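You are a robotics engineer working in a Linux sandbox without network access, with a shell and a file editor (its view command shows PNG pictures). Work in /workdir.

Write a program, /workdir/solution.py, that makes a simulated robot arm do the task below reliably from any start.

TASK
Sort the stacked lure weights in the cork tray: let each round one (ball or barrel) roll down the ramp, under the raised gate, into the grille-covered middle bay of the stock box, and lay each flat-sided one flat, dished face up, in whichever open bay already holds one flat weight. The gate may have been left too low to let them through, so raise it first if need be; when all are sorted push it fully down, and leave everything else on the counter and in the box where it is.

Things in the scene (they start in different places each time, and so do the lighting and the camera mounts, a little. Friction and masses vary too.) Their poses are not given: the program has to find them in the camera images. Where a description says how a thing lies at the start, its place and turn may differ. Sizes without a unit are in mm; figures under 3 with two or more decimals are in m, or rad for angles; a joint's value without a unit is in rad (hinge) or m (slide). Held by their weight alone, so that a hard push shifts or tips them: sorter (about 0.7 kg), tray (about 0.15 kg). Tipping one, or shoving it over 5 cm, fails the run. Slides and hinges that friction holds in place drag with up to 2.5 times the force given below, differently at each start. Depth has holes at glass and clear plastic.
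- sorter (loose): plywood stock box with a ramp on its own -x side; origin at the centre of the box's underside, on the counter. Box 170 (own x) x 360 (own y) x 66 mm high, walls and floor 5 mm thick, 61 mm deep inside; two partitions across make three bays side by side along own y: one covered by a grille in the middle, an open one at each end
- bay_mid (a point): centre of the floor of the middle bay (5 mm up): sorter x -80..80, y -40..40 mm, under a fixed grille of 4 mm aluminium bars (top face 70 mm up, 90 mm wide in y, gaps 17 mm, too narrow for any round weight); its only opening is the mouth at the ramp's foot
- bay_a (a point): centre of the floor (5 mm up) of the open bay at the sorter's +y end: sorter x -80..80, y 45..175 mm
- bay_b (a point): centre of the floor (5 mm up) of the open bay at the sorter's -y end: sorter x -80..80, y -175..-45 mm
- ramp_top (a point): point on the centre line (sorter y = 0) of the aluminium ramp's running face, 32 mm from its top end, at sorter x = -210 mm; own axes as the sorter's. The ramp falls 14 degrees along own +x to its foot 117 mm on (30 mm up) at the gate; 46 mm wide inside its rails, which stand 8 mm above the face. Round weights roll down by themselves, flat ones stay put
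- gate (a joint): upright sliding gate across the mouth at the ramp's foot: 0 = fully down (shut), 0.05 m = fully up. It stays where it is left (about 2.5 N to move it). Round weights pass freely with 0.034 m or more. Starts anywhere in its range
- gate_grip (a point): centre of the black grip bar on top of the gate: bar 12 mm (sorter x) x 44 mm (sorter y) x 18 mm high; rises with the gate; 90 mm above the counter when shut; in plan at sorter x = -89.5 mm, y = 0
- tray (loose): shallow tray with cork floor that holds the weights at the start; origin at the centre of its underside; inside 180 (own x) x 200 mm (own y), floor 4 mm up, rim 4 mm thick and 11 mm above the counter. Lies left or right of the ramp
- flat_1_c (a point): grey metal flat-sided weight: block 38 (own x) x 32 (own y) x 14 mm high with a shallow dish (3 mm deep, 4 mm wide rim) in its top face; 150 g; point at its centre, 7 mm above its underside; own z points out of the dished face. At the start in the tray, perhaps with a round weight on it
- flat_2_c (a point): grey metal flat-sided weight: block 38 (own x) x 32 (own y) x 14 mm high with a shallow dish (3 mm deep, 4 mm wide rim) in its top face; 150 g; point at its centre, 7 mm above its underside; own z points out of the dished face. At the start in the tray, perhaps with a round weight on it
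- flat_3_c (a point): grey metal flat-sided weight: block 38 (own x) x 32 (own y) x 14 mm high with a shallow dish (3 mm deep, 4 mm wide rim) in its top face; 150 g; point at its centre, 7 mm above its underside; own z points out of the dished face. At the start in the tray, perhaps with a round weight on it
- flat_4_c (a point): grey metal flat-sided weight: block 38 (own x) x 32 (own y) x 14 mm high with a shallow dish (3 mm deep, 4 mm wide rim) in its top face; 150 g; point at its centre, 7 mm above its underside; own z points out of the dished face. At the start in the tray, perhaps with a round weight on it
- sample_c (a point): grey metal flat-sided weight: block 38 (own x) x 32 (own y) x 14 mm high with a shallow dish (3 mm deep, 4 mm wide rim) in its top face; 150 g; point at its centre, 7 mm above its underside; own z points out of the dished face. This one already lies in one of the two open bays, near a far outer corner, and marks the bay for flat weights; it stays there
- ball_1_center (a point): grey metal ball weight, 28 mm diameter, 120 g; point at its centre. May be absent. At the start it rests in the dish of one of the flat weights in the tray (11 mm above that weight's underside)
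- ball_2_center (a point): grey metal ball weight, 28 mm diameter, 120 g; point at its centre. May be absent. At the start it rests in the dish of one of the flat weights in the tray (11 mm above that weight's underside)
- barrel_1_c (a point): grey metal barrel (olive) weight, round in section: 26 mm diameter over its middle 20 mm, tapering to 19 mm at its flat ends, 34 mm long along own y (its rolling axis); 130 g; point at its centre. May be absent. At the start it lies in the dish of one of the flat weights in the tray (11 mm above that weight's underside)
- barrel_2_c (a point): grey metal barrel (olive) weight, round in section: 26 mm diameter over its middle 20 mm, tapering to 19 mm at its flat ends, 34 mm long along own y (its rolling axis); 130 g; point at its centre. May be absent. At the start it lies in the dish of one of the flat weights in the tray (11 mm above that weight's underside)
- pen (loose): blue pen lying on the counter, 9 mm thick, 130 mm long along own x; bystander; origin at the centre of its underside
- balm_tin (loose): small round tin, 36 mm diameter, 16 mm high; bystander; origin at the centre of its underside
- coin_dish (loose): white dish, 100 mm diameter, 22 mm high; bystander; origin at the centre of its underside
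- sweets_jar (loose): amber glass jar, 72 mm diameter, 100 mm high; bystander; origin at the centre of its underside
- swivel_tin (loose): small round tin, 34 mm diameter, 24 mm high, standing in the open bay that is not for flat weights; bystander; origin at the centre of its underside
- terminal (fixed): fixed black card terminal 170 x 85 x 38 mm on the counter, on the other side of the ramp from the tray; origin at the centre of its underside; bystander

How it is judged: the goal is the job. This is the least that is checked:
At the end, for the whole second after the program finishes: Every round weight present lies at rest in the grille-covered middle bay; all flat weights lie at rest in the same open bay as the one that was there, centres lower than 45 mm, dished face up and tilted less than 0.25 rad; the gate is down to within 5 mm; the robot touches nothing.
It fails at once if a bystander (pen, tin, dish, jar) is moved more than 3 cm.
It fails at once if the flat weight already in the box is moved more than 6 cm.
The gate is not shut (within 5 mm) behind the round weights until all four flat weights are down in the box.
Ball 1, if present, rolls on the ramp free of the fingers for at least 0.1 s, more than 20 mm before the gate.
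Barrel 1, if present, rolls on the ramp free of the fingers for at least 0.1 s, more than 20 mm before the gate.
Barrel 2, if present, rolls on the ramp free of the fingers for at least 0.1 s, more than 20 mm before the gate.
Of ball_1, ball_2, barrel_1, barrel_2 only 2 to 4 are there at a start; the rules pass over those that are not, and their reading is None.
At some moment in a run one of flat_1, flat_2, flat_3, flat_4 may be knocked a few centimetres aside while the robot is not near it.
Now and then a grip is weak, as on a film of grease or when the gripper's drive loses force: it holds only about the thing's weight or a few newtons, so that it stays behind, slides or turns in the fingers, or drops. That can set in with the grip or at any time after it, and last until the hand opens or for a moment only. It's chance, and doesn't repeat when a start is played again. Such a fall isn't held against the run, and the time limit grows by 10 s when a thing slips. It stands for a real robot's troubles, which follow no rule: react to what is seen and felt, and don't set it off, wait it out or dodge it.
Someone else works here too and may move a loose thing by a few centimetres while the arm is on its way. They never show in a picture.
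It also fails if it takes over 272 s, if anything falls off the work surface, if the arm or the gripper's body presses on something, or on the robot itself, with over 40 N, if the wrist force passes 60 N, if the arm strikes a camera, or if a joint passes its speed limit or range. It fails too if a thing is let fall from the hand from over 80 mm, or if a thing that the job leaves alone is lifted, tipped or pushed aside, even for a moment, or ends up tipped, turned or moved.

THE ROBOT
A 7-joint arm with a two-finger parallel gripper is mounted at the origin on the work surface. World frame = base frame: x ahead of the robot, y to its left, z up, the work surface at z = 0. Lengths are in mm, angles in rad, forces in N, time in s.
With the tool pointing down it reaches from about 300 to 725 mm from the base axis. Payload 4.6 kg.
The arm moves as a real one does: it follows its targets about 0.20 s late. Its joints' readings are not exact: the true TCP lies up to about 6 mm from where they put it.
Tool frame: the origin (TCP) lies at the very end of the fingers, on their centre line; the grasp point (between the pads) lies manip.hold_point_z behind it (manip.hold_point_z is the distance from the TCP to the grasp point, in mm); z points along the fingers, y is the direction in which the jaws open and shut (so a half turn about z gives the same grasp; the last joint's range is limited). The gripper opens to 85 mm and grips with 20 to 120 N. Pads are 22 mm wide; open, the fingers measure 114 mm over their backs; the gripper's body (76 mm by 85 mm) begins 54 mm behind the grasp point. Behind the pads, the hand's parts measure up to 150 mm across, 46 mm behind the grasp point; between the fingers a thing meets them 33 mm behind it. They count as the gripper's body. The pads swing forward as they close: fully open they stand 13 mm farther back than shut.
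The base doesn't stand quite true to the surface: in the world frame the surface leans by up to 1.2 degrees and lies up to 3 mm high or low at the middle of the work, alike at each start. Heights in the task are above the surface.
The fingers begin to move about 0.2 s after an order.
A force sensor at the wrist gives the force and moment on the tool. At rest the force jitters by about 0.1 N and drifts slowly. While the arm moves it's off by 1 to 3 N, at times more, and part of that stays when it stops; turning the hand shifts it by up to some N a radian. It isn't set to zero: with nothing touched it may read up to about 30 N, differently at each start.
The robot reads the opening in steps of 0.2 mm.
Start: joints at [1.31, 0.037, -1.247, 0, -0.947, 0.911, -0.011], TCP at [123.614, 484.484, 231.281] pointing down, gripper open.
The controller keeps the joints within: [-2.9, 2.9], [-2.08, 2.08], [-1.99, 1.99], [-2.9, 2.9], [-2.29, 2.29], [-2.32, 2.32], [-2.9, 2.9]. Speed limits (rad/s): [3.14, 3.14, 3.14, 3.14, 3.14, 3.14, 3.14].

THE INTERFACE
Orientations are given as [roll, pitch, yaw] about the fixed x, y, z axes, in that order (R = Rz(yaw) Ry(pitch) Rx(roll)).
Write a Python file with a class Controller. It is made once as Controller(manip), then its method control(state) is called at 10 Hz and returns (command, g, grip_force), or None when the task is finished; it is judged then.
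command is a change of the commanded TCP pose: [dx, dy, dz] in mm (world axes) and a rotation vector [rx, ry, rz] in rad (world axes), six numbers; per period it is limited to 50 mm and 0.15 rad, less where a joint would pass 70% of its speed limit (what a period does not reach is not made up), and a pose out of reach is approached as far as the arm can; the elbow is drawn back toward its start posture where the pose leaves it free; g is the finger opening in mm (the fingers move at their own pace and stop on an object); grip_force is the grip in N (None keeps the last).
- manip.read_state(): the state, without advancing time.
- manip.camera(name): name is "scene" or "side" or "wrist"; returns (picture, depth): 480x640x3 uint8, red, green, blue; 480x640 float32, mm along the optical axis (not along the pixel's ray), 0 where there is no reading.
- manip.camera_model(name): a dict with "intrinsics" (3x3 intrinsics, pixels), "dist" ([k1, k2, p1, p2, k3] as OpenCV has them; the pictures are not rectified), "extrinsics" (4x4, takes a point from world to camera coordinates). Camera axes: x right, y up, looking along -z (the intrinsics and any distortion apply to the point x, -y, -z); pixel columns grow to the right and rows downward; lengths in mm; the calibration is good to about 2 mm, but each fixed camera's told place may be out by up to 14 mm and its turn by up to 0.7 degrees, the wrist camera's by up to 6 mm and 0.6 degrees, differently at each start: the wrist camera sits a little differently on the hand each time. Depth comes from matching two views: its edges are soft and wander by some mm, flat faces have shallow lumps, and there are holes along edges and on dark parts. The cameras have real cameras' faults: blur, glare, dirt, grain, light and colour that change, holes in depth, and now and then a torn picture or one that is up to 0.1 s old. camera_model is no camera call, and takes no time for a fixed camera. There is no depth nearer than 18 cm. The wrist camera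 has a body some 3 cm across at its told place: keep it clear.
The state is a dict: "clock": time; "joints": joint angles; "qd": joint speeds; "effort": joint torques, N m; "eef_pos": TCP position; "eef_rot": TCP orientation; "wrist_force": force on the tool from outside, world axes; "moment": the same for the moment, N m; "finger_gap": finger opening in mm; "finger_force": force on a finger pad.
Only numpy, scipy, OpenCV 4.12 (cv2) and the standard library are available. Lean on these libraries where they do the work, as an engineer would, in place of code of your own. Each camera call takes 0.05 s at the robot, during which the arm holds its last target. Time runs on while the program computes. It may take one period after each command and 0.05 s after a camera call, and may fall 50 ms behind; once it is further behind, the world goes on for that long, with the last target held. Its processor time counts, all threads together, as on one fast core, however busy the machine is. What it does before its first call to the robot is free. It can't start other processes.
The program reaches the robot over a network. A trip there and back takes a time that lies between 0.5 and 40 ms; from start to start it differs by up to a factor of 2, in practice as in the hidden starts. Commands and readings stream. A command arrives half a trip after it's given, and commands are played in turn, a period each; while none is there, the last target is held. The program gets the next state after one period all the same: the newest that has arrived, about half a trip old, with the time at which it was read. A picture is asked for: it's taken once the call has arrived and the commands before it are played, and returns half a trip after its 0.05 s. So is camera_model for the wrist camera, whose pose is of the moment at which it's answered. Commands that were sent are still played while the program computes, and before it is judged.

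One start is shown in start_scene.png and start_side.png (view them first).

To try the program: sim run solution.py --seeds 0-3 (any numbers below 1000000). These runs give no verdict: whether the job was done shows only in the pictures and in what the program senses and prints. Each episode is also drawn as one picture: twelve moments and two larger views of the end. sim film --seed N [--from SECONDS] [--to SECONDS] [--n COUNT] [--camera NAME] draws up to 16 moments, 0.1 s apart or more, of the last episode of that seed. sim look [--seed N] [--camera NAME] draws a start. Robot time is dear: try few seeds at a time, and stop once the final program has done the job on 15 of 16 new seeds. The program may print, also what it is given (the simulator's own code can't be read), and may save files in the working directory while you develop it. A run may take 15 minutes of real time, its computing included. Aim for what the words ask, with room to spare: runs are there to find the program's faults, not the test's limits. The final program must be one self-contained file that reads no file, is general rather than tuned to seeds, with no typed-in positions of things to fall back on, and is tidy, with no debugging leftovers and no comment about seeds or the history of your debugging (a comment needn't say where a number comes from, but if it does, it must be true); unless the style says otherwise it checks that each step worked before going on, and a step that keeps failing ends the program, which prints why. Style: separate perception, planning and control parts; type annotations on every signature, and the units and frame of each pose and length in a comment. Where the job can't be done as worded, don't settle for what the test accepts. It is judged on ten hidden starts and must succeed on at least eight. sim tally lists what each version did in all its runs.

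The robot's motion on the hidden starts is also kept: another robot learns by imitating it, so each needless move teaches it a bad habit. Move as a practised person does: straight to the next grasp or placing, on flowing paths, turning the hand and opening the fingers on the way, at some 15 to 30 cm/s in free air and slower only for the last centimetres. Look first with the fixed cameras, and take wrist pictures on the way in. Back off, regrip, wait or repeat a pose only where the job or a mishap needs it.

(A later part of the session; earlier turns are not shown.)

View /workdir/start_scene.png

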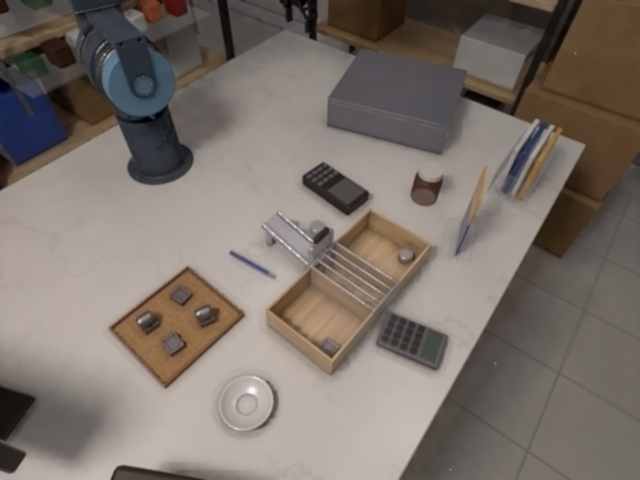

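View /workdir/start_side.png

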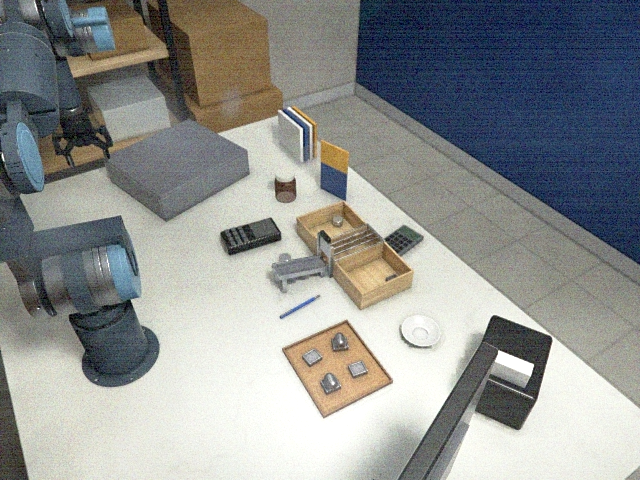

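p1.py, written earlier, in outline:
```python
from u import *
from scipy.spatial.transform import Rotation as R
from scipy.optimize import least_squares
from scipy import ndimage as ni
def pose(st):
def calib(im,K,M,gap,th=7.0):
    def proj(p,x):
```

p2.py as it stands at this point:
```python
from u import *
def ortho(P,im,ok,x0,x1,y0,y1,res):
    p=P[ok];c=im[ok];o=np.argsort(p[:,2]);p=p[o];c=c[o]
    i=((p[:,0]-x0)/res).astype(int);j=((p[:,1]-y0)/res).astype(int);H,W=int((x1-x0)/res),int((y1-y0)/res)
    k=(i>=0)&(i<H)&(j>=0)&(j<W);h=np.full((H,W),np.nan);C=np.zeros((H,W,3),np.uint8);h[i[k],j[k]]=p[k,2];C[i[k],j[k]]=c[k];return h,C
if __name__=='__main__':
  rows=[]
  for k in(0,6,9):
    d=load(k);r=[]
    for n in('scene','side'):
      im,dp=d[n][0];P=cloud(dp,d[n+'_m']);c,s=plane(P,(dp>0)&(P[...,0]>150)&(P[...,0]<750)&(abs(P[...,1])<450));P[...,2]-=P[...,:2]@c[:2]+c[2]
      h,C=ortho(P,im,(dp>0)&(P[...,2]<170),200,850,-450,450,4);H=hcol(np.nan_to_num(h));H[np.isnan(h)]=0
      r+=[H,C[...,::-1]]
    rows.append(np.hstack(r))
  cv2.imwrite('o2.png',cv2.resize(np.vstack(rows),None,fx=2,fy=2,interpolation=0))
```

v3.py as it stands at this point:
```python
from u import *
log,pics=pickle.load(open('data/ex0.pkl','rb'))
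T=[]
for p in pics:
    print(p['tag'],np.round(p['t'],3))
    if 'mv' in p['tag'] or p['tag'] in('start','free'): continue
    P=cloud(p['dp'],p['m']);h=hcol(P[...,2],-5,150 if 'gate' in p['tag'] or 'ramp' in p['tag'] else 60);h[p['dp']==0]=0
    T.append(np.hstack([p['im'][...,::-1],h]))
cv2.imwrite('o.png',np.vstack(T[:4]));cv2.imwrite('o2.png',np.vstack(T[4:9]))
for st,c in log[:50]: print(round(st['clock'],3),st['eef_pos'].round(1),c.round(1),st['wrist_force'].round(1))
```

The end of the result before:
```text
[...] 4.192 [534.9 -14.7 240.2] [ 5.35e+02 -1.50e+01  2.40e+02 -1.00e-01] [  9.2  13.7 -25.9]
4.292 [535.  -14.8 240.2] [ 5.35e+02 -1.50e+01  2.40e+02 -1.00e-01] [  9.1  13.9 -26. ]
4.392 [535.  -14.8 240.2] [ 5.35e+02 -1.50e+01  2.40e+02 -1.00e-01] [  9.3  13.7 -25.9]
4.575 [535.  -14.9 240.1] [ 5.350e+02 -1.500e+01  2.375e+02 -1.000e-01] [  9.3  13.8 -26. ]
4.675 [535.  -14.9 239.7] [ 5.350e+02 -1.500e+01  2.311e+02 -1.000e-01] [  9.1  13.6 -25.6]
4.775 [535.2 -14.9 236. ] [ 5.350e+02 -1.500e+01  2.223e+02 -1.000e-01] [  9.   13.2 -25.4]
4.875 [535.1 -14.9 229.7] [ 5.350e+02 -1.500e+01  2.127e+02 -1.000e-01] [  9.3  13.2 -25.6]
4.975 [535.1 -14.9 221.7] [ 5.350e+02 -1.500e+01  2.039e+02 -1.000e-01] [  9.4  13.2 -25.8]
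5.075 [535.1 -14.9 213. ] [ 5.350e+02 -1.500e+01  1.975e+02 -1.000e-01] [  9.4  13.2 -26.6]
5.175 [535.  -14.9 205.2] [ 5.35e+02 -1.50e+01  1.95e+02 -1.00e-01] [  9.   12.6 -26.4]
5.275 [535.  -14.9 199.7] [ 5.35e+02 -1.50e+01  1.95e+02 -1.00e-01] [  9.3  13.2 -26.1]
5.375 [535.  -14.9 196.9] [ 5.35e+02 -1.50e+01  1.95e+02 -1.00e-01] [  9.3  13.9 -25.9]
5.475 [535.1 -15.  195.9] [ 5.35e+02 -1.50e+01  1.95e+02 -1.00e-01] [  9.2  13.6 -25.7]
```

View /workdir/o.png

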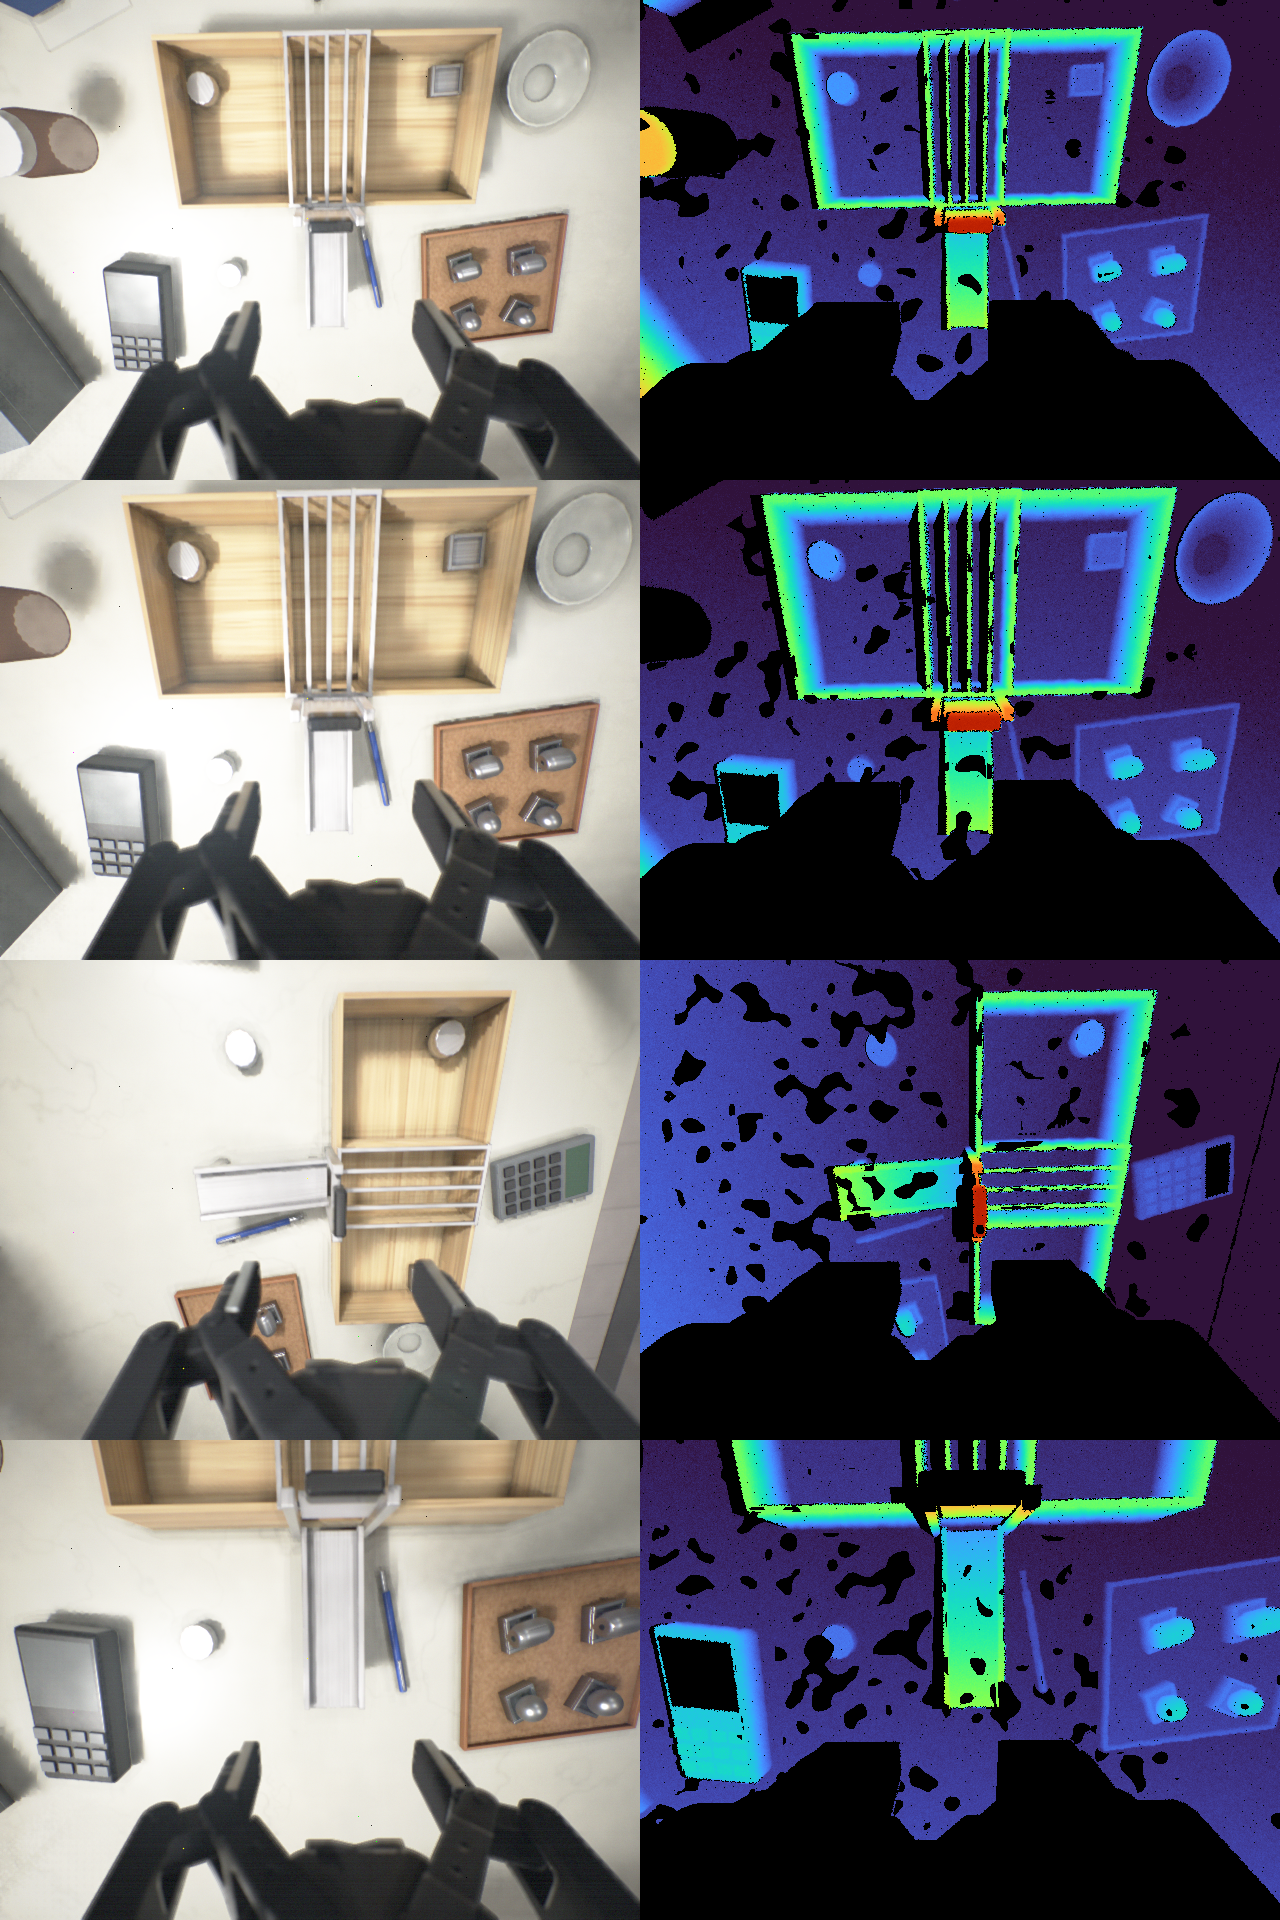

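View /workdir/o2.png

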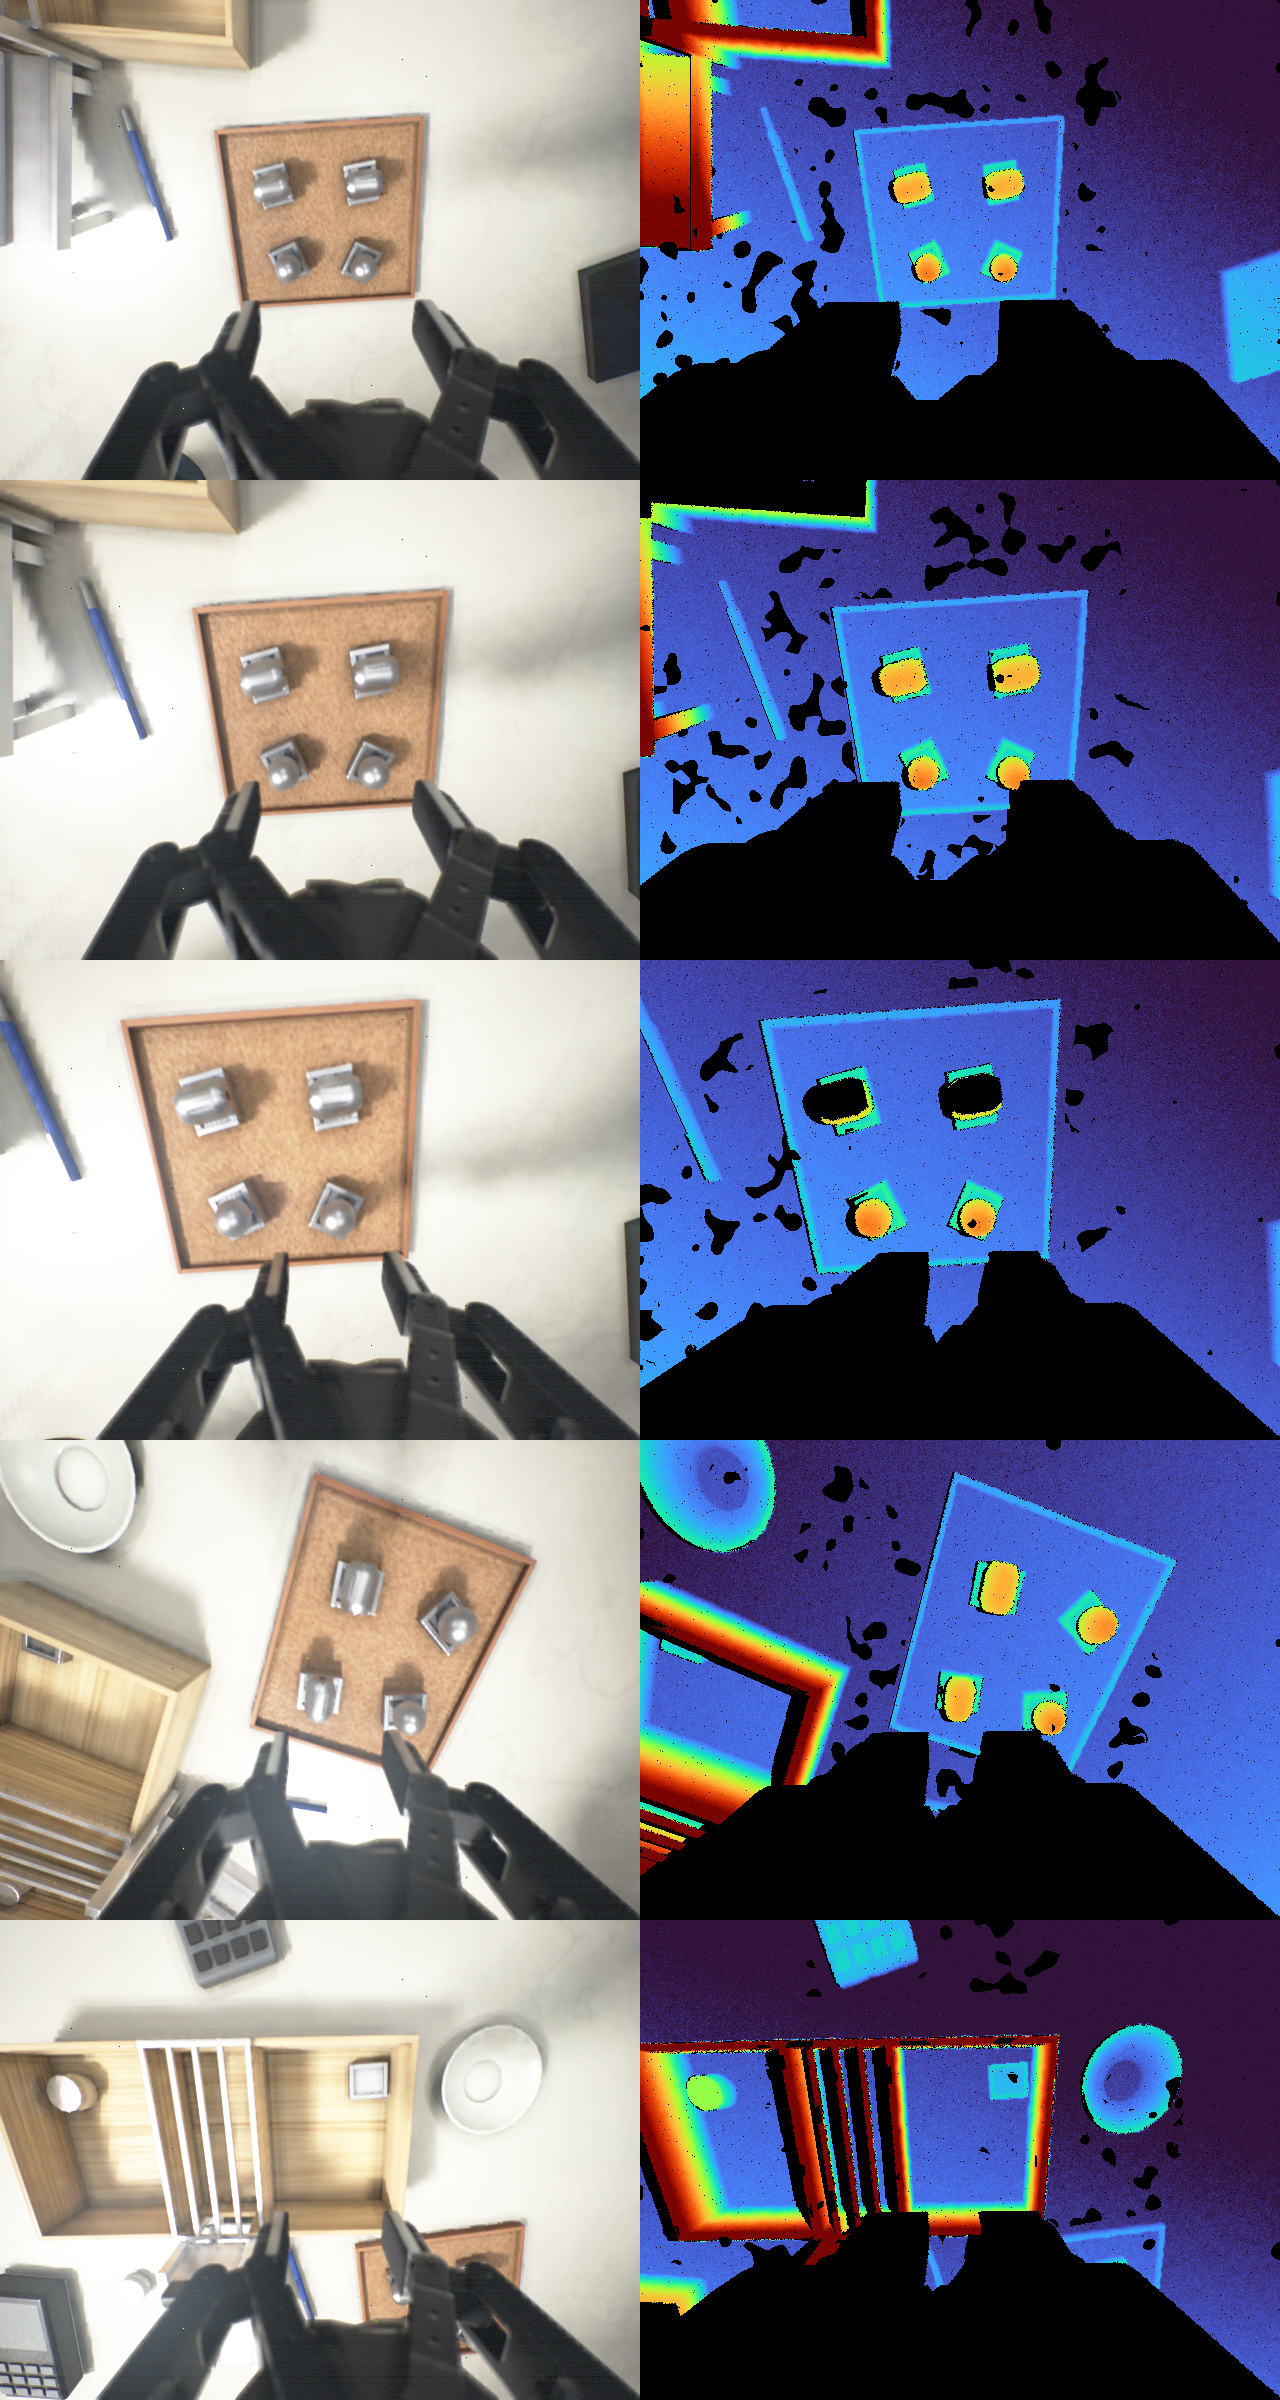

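```bash
cd /workdir; cat > v4.py <<'E'
from p1 import *
from p2 import ortho
log,pics=pickle.load(open('data/ex0.pkl','rb'))
p=pics[0];M=np.linalg.inv(pose(log[0][0]))@np.linalg.inv(p['m']['extrinsics'])
x,r,uv=calib(p['im'],p['m']['intrinsics'],M,85.4);print(x)
M2=M.copy();M2[:3,3]+=x[:3];M2[:3,:3]=M[:3,:3]@R.from_rotvec(x[3:6]).as_matrix()
FACES=[(0,-85,-1),(0,-80,1),(0,80,-1),(0,85,1)]+[(1,s*c,s*n) for s in(1,-1) for c,n in((180,1),(175,-1),(45,1))]
def fit(P,cam,q):
    P=P[(P[:,2]>33)&(P[:,2]<60)]
    for tol in(25,12,6,3,3):
        c,s=np.cos(q[2]),np.sin(q[2]);Rm=np.array([[c,-s],[s,c]]);L=(P[:,:2]-q[:2])@Rm;cl=(cam[:2]-q[:2])@Rm
        L=L[(abs(L[:,0])<85+tol)&(abs(L[:,1])<180+tol)&(abs(L[:,1])>43)]
        F=np.array([f for f in FACES if (cl[f[0]]-f[1])*f[2]>10]);D=L[:,F[:,0]]-F[:,1];k=abs(D).argmin(1);d=D[np.arange(len(L)),k];ax=F[k,0];w=abs(d)<tol
        J=np.c_[ax==0,ax==1,np.where(ax==0,-L[:,1],L[:,0])][w]
        dq=np.linalg.solve(J.T@J+np.diag([1,1,1e4]),J.T@d[w]);q=q+np.r_[Rm@dq[:2],dq[2]]
    return q,[(tuple(F[j][:2].tolist()),int((w&(k==j)).sum()),round(d[w&(k==j)].mean().item(),1)) for j in range(len(F)) if (w&(k==j)).sum()>20]
out=[]
for p in pics[3:]:
    Tc=np.linalg.inv(p['m']['extrinsics'])@np.linalg.inv(M)@M2
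    P=cloud(p['dp'],dict(p['m'],extrinsics=np.linalg.inv(Tc)));c,s=plane(P,p['dp']>0);P[...,2]-=P[...,:2]@c[:2]+c[2]
    q,inf=fit(P[p['dp']>0],Tc[:3,3],np.array([625,-22,-.08]))
    t=p['t'];i=[l[0]['clock'] for l in log].index(t[0]);v=(p['st']['eef_pos']-log[i][0]['eef_pos'])/(t[2]-t[0])
    print(p['tag'],np.degrees(c[:2]),'%.1f'%(c@[320,-70,1]),q*[1,1,57.3],'v',v.round(0),inf)
    if p['tag'] in('gate195','gate_y90','ramp160','bay','tray150'):
        cs,sn=np.cos(q[2]),np.sin(q[2]);q0=q if p['tag']!='tray150' else q0;L=P.copy();L[...,:2]=(P[...,:2]-q0[:2])@np.array([[cs,-sn],[sn,cs]]);out.append(L[p['dp']>0])
img=np.zeros((1300,1500,3),np.uint8)
for L,col in zip(out,[(255,255,255),(0,255,0),(0,0,255),(255,100,0),(0,255,255)]):
    a=L[(abs(L[:,1])<45)&(L[:,0]>-260)&(L[:,0]<-60)&(L[:,2]>3)&(L[:,2]<160)]
    img[(649-a[:,2]*4).astype(int),((a[:,0]+260)*4).astype(int)]=col
    a=L[(abs(L[:,1])<60)&(L[:,0]>-100)&(L[:,0]<-75)&(L[:,2]>3)&(L[:,2]<160)]
    img[(649-a[:,2]*4).astype(int),(1140+a[:,1]*4).astype(int)]=col
    a=L[(abs(L[:,1])<60)&(L[:,0]>-260)&(L[:,0]<-60)&(L[:,2]>25)]
    img[(950-a[:,1]*4).astype(int),((a[:,0]+260)*4).astype(int)]=col
    a=L[(abs(L[:,1])<60)&(L[:,0]>-235)&(L[:,0]<-110)&(L[:,2]>25)]
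    img[(950-(a[:,2]-30+(a[:,0]+93)*.2493).clip(-30,30)*8).astype(int),(1140+a[:,1]*6).astype(int).clip(0,1499)]=col
for z in range(0,161,20): cv2.line(img,(0,649-z*4),(1500,649-z*4),(70,70,70));cv2.putText(img,str(z),(840,649-z*4),0,.5,(255,255,255))
cv2.imwrite('o.png',img)
E
python3 v4.py
```

View /workdir/o.png

```text
[ 2.99 -1.36  3.86  0.   -0.   -0.01  0.55]
gate240_mv [-1.25 -0.21] -0.2 [637.78 -16.74  -6.61] v [ 180. -227.   -1.] [((0, -85), 1832, 0.0), ((1, 45), 22, 0.2)]
gate240_mv [-0.99 -0.06] -0.1 [638.99 -47.05  -6.27] v [ 162. -197.    4.] [((0, -85), 886, 0.1), ((0, 80), 1276, -0.1), ((1, 45), 1189, -0.4), ((1, -175), 2107, 0.2)]
gate240_mv [-0.96  0.09] -0.6 [639.26 -35.8   -5.22] v [  93. -110.    3.] [((0, -80), 362, 0.5), ((0, 80), 2580, -0.1), ((1, 175), 1453, -0.5), ((1, -175), 2505, 0.3)]
gate240 [-1.18  0.16] -0.5 [634.31 -26.16  -4.12] v [ 0. -1. -0.] [((0, -80), 819, 0.4), ((0, 80), 2125, -0.1), ((1, 175), 1678, -0.5), ((1, -175), 2001, 0.4)]
gate195 [-0.95  0.06] -0.7 [634.41 -26.29  -4.09] v [ 0. -0. -0.] [((0, -80), 1227, 0.4), ((0, 80), 3384, -0.1), ((1, 175), 2638, -0.4), ((1, -175), 3168, 0.3)]
gate_y90 [-1.46 -0.15] 0.4 [632.53 -26.34  -4.13] v [-0. -0.  0.] [((0, -85), 173, 0.5), ((0, 80), 2768, -0.0), ((1, 175), 1359, -0.2), ((1, 45), 325, 0.2), ((1, -175), 218, 0.9)]
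ramp160 [-0.95 -0.01] -1.1 [634.42 -27.2   -4.11] v [-0. -0. -0.] [((0, -85), 2425, -0.0), ((1, 175), 1301, -0.5), ((1, -175), 1410, 0.4)]
tray150_mv [-0.96  0.01] -1.4 [634.05 -33.83  -3.96] v [  -6. -101.   -3.] [((0, -85), 2442, -0.0), ((1, 175), 1383, -0.4), ((1, -175), 1352, 0.4)]
tray150_mv [-1.07  0.15] -1.9 [633.02 -41.09  -3.84] v [ -22. -223.  -15.] [((0, -85), 2601, -0.0), ((1, 175), 1599, -0.3), ((1, -175), 1043, 0.5)]
tray150_mv [-1.18  0.29] -1.4 [632.92 -42.03  -3.81] v [ -22. -255.   -9.] [((0, -85), 2165, -0.0), ((1, -175), 450, 0.0), ((1, -45), 476, -0.0)]
tray150_mv [-1.23  0.42] -0.7 [633.43 -37.89  -3.87] v [ -19. -194.   -7.] [((0, -85), 1654, 0.0), ((1, -180), 67, 0.3), ((1, -45), 713, -0.0)]
tray150 [-1.23  0.49] 0.2 [635.76 -25.88  -4.14] v [-0. -1. -0.] [((0, -85), 1841, -0.0), ((1, -180), 449, 0.2), ((1, -45), 633, -0.1)]
tray100_mv [-1.21  0.47] -2.3 [635.94 -26.07  -4.14] v [  3.  -2. -31.] [((0, -85), 1844, 0.0), ((1, -180), 447, 0.1), ((1, -45), 651, -0.1)]
tray100_mv [-1.26  0.49] -5.2 [635.65 -25.85  -4.08] v [  0.  -0. -79.] [((0, -85), 2163, 0.0), ((1, -180), 475, 0.1), ((1, -45), 473, -0.1)]
tray100_mv [-1.28  0.48] -4.5 [635.35 -25.54  -3.94] v [  0.  -0. -73.] [((0, -85), 1530, 0.0), ((1, -180), 246, 0.0)]
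tray100 [-1.3   0.48] 0.3 [630.55 -18.23  -2.26] v [ 1. -0. -0.] []
tray80 [-1.12  0.57] 0.7 [625.   -22.    -4.58] v [ 0. -1.  0.] []
tray100y [-0.81  0.63] 0.8 [635.26 -26.94  -4.07] v [1. 0. 0.] [((0, -85), 1107, -0.0), ((1, -180), 3821, 0.1), ((1, -45), 3365, -0.1)]
bay_mv [-0.91  0.61] 3.2 [633.39 -13.42  -1.2 ] v [117.  60.  33.] [((0, -85), 855, 0.2), ((0, 80), 210, -0.6), ((1, -180), 3792, 0.2), ((1, -45), 4188, -0.2)]
bay_mv [-1.21  0.79] 6.4 [635.17 -10.41   0.68] v [198. 103.  55.] [((0, -80), 872, 0.4), ((0, 80), 3777, -0.1), ((1, 175), 1621, -0.5), ((1, -180), 593, 0.4), ((1, -45), 4463, 0.1)]
bay_mv [-1.5   0.51] 4.8 [637.52 -19.55  -1.22] v [125.  68.  34.] [((0, -80), 2855, 0.2), ((0, 80), 1475, -0.3), ((1, 175), 3609, -0.3), ((1, -175), 1083, 0.4), ((1, -45), 1673, 0.3)]
bay [-1.48  0.48] 2.1 [635.53 -25.95  -4.07] v [1. 0. 0.] [((0, -80), 2264, 0.1), ((0, 80), 464, -0.4), ((1, 175), 5042, -0.3), ((1, -175), 1495, 0.7), ((1, -45), 921, 0.4)]
free [-1.12  0.15] -1.3 [625.   -22.    -4.58] v [-1.  0.  0.] []
free70 [-0.92  0.01] -1.4 [625.   -22.    -4.58] v [-1. -0. -1.] []
```

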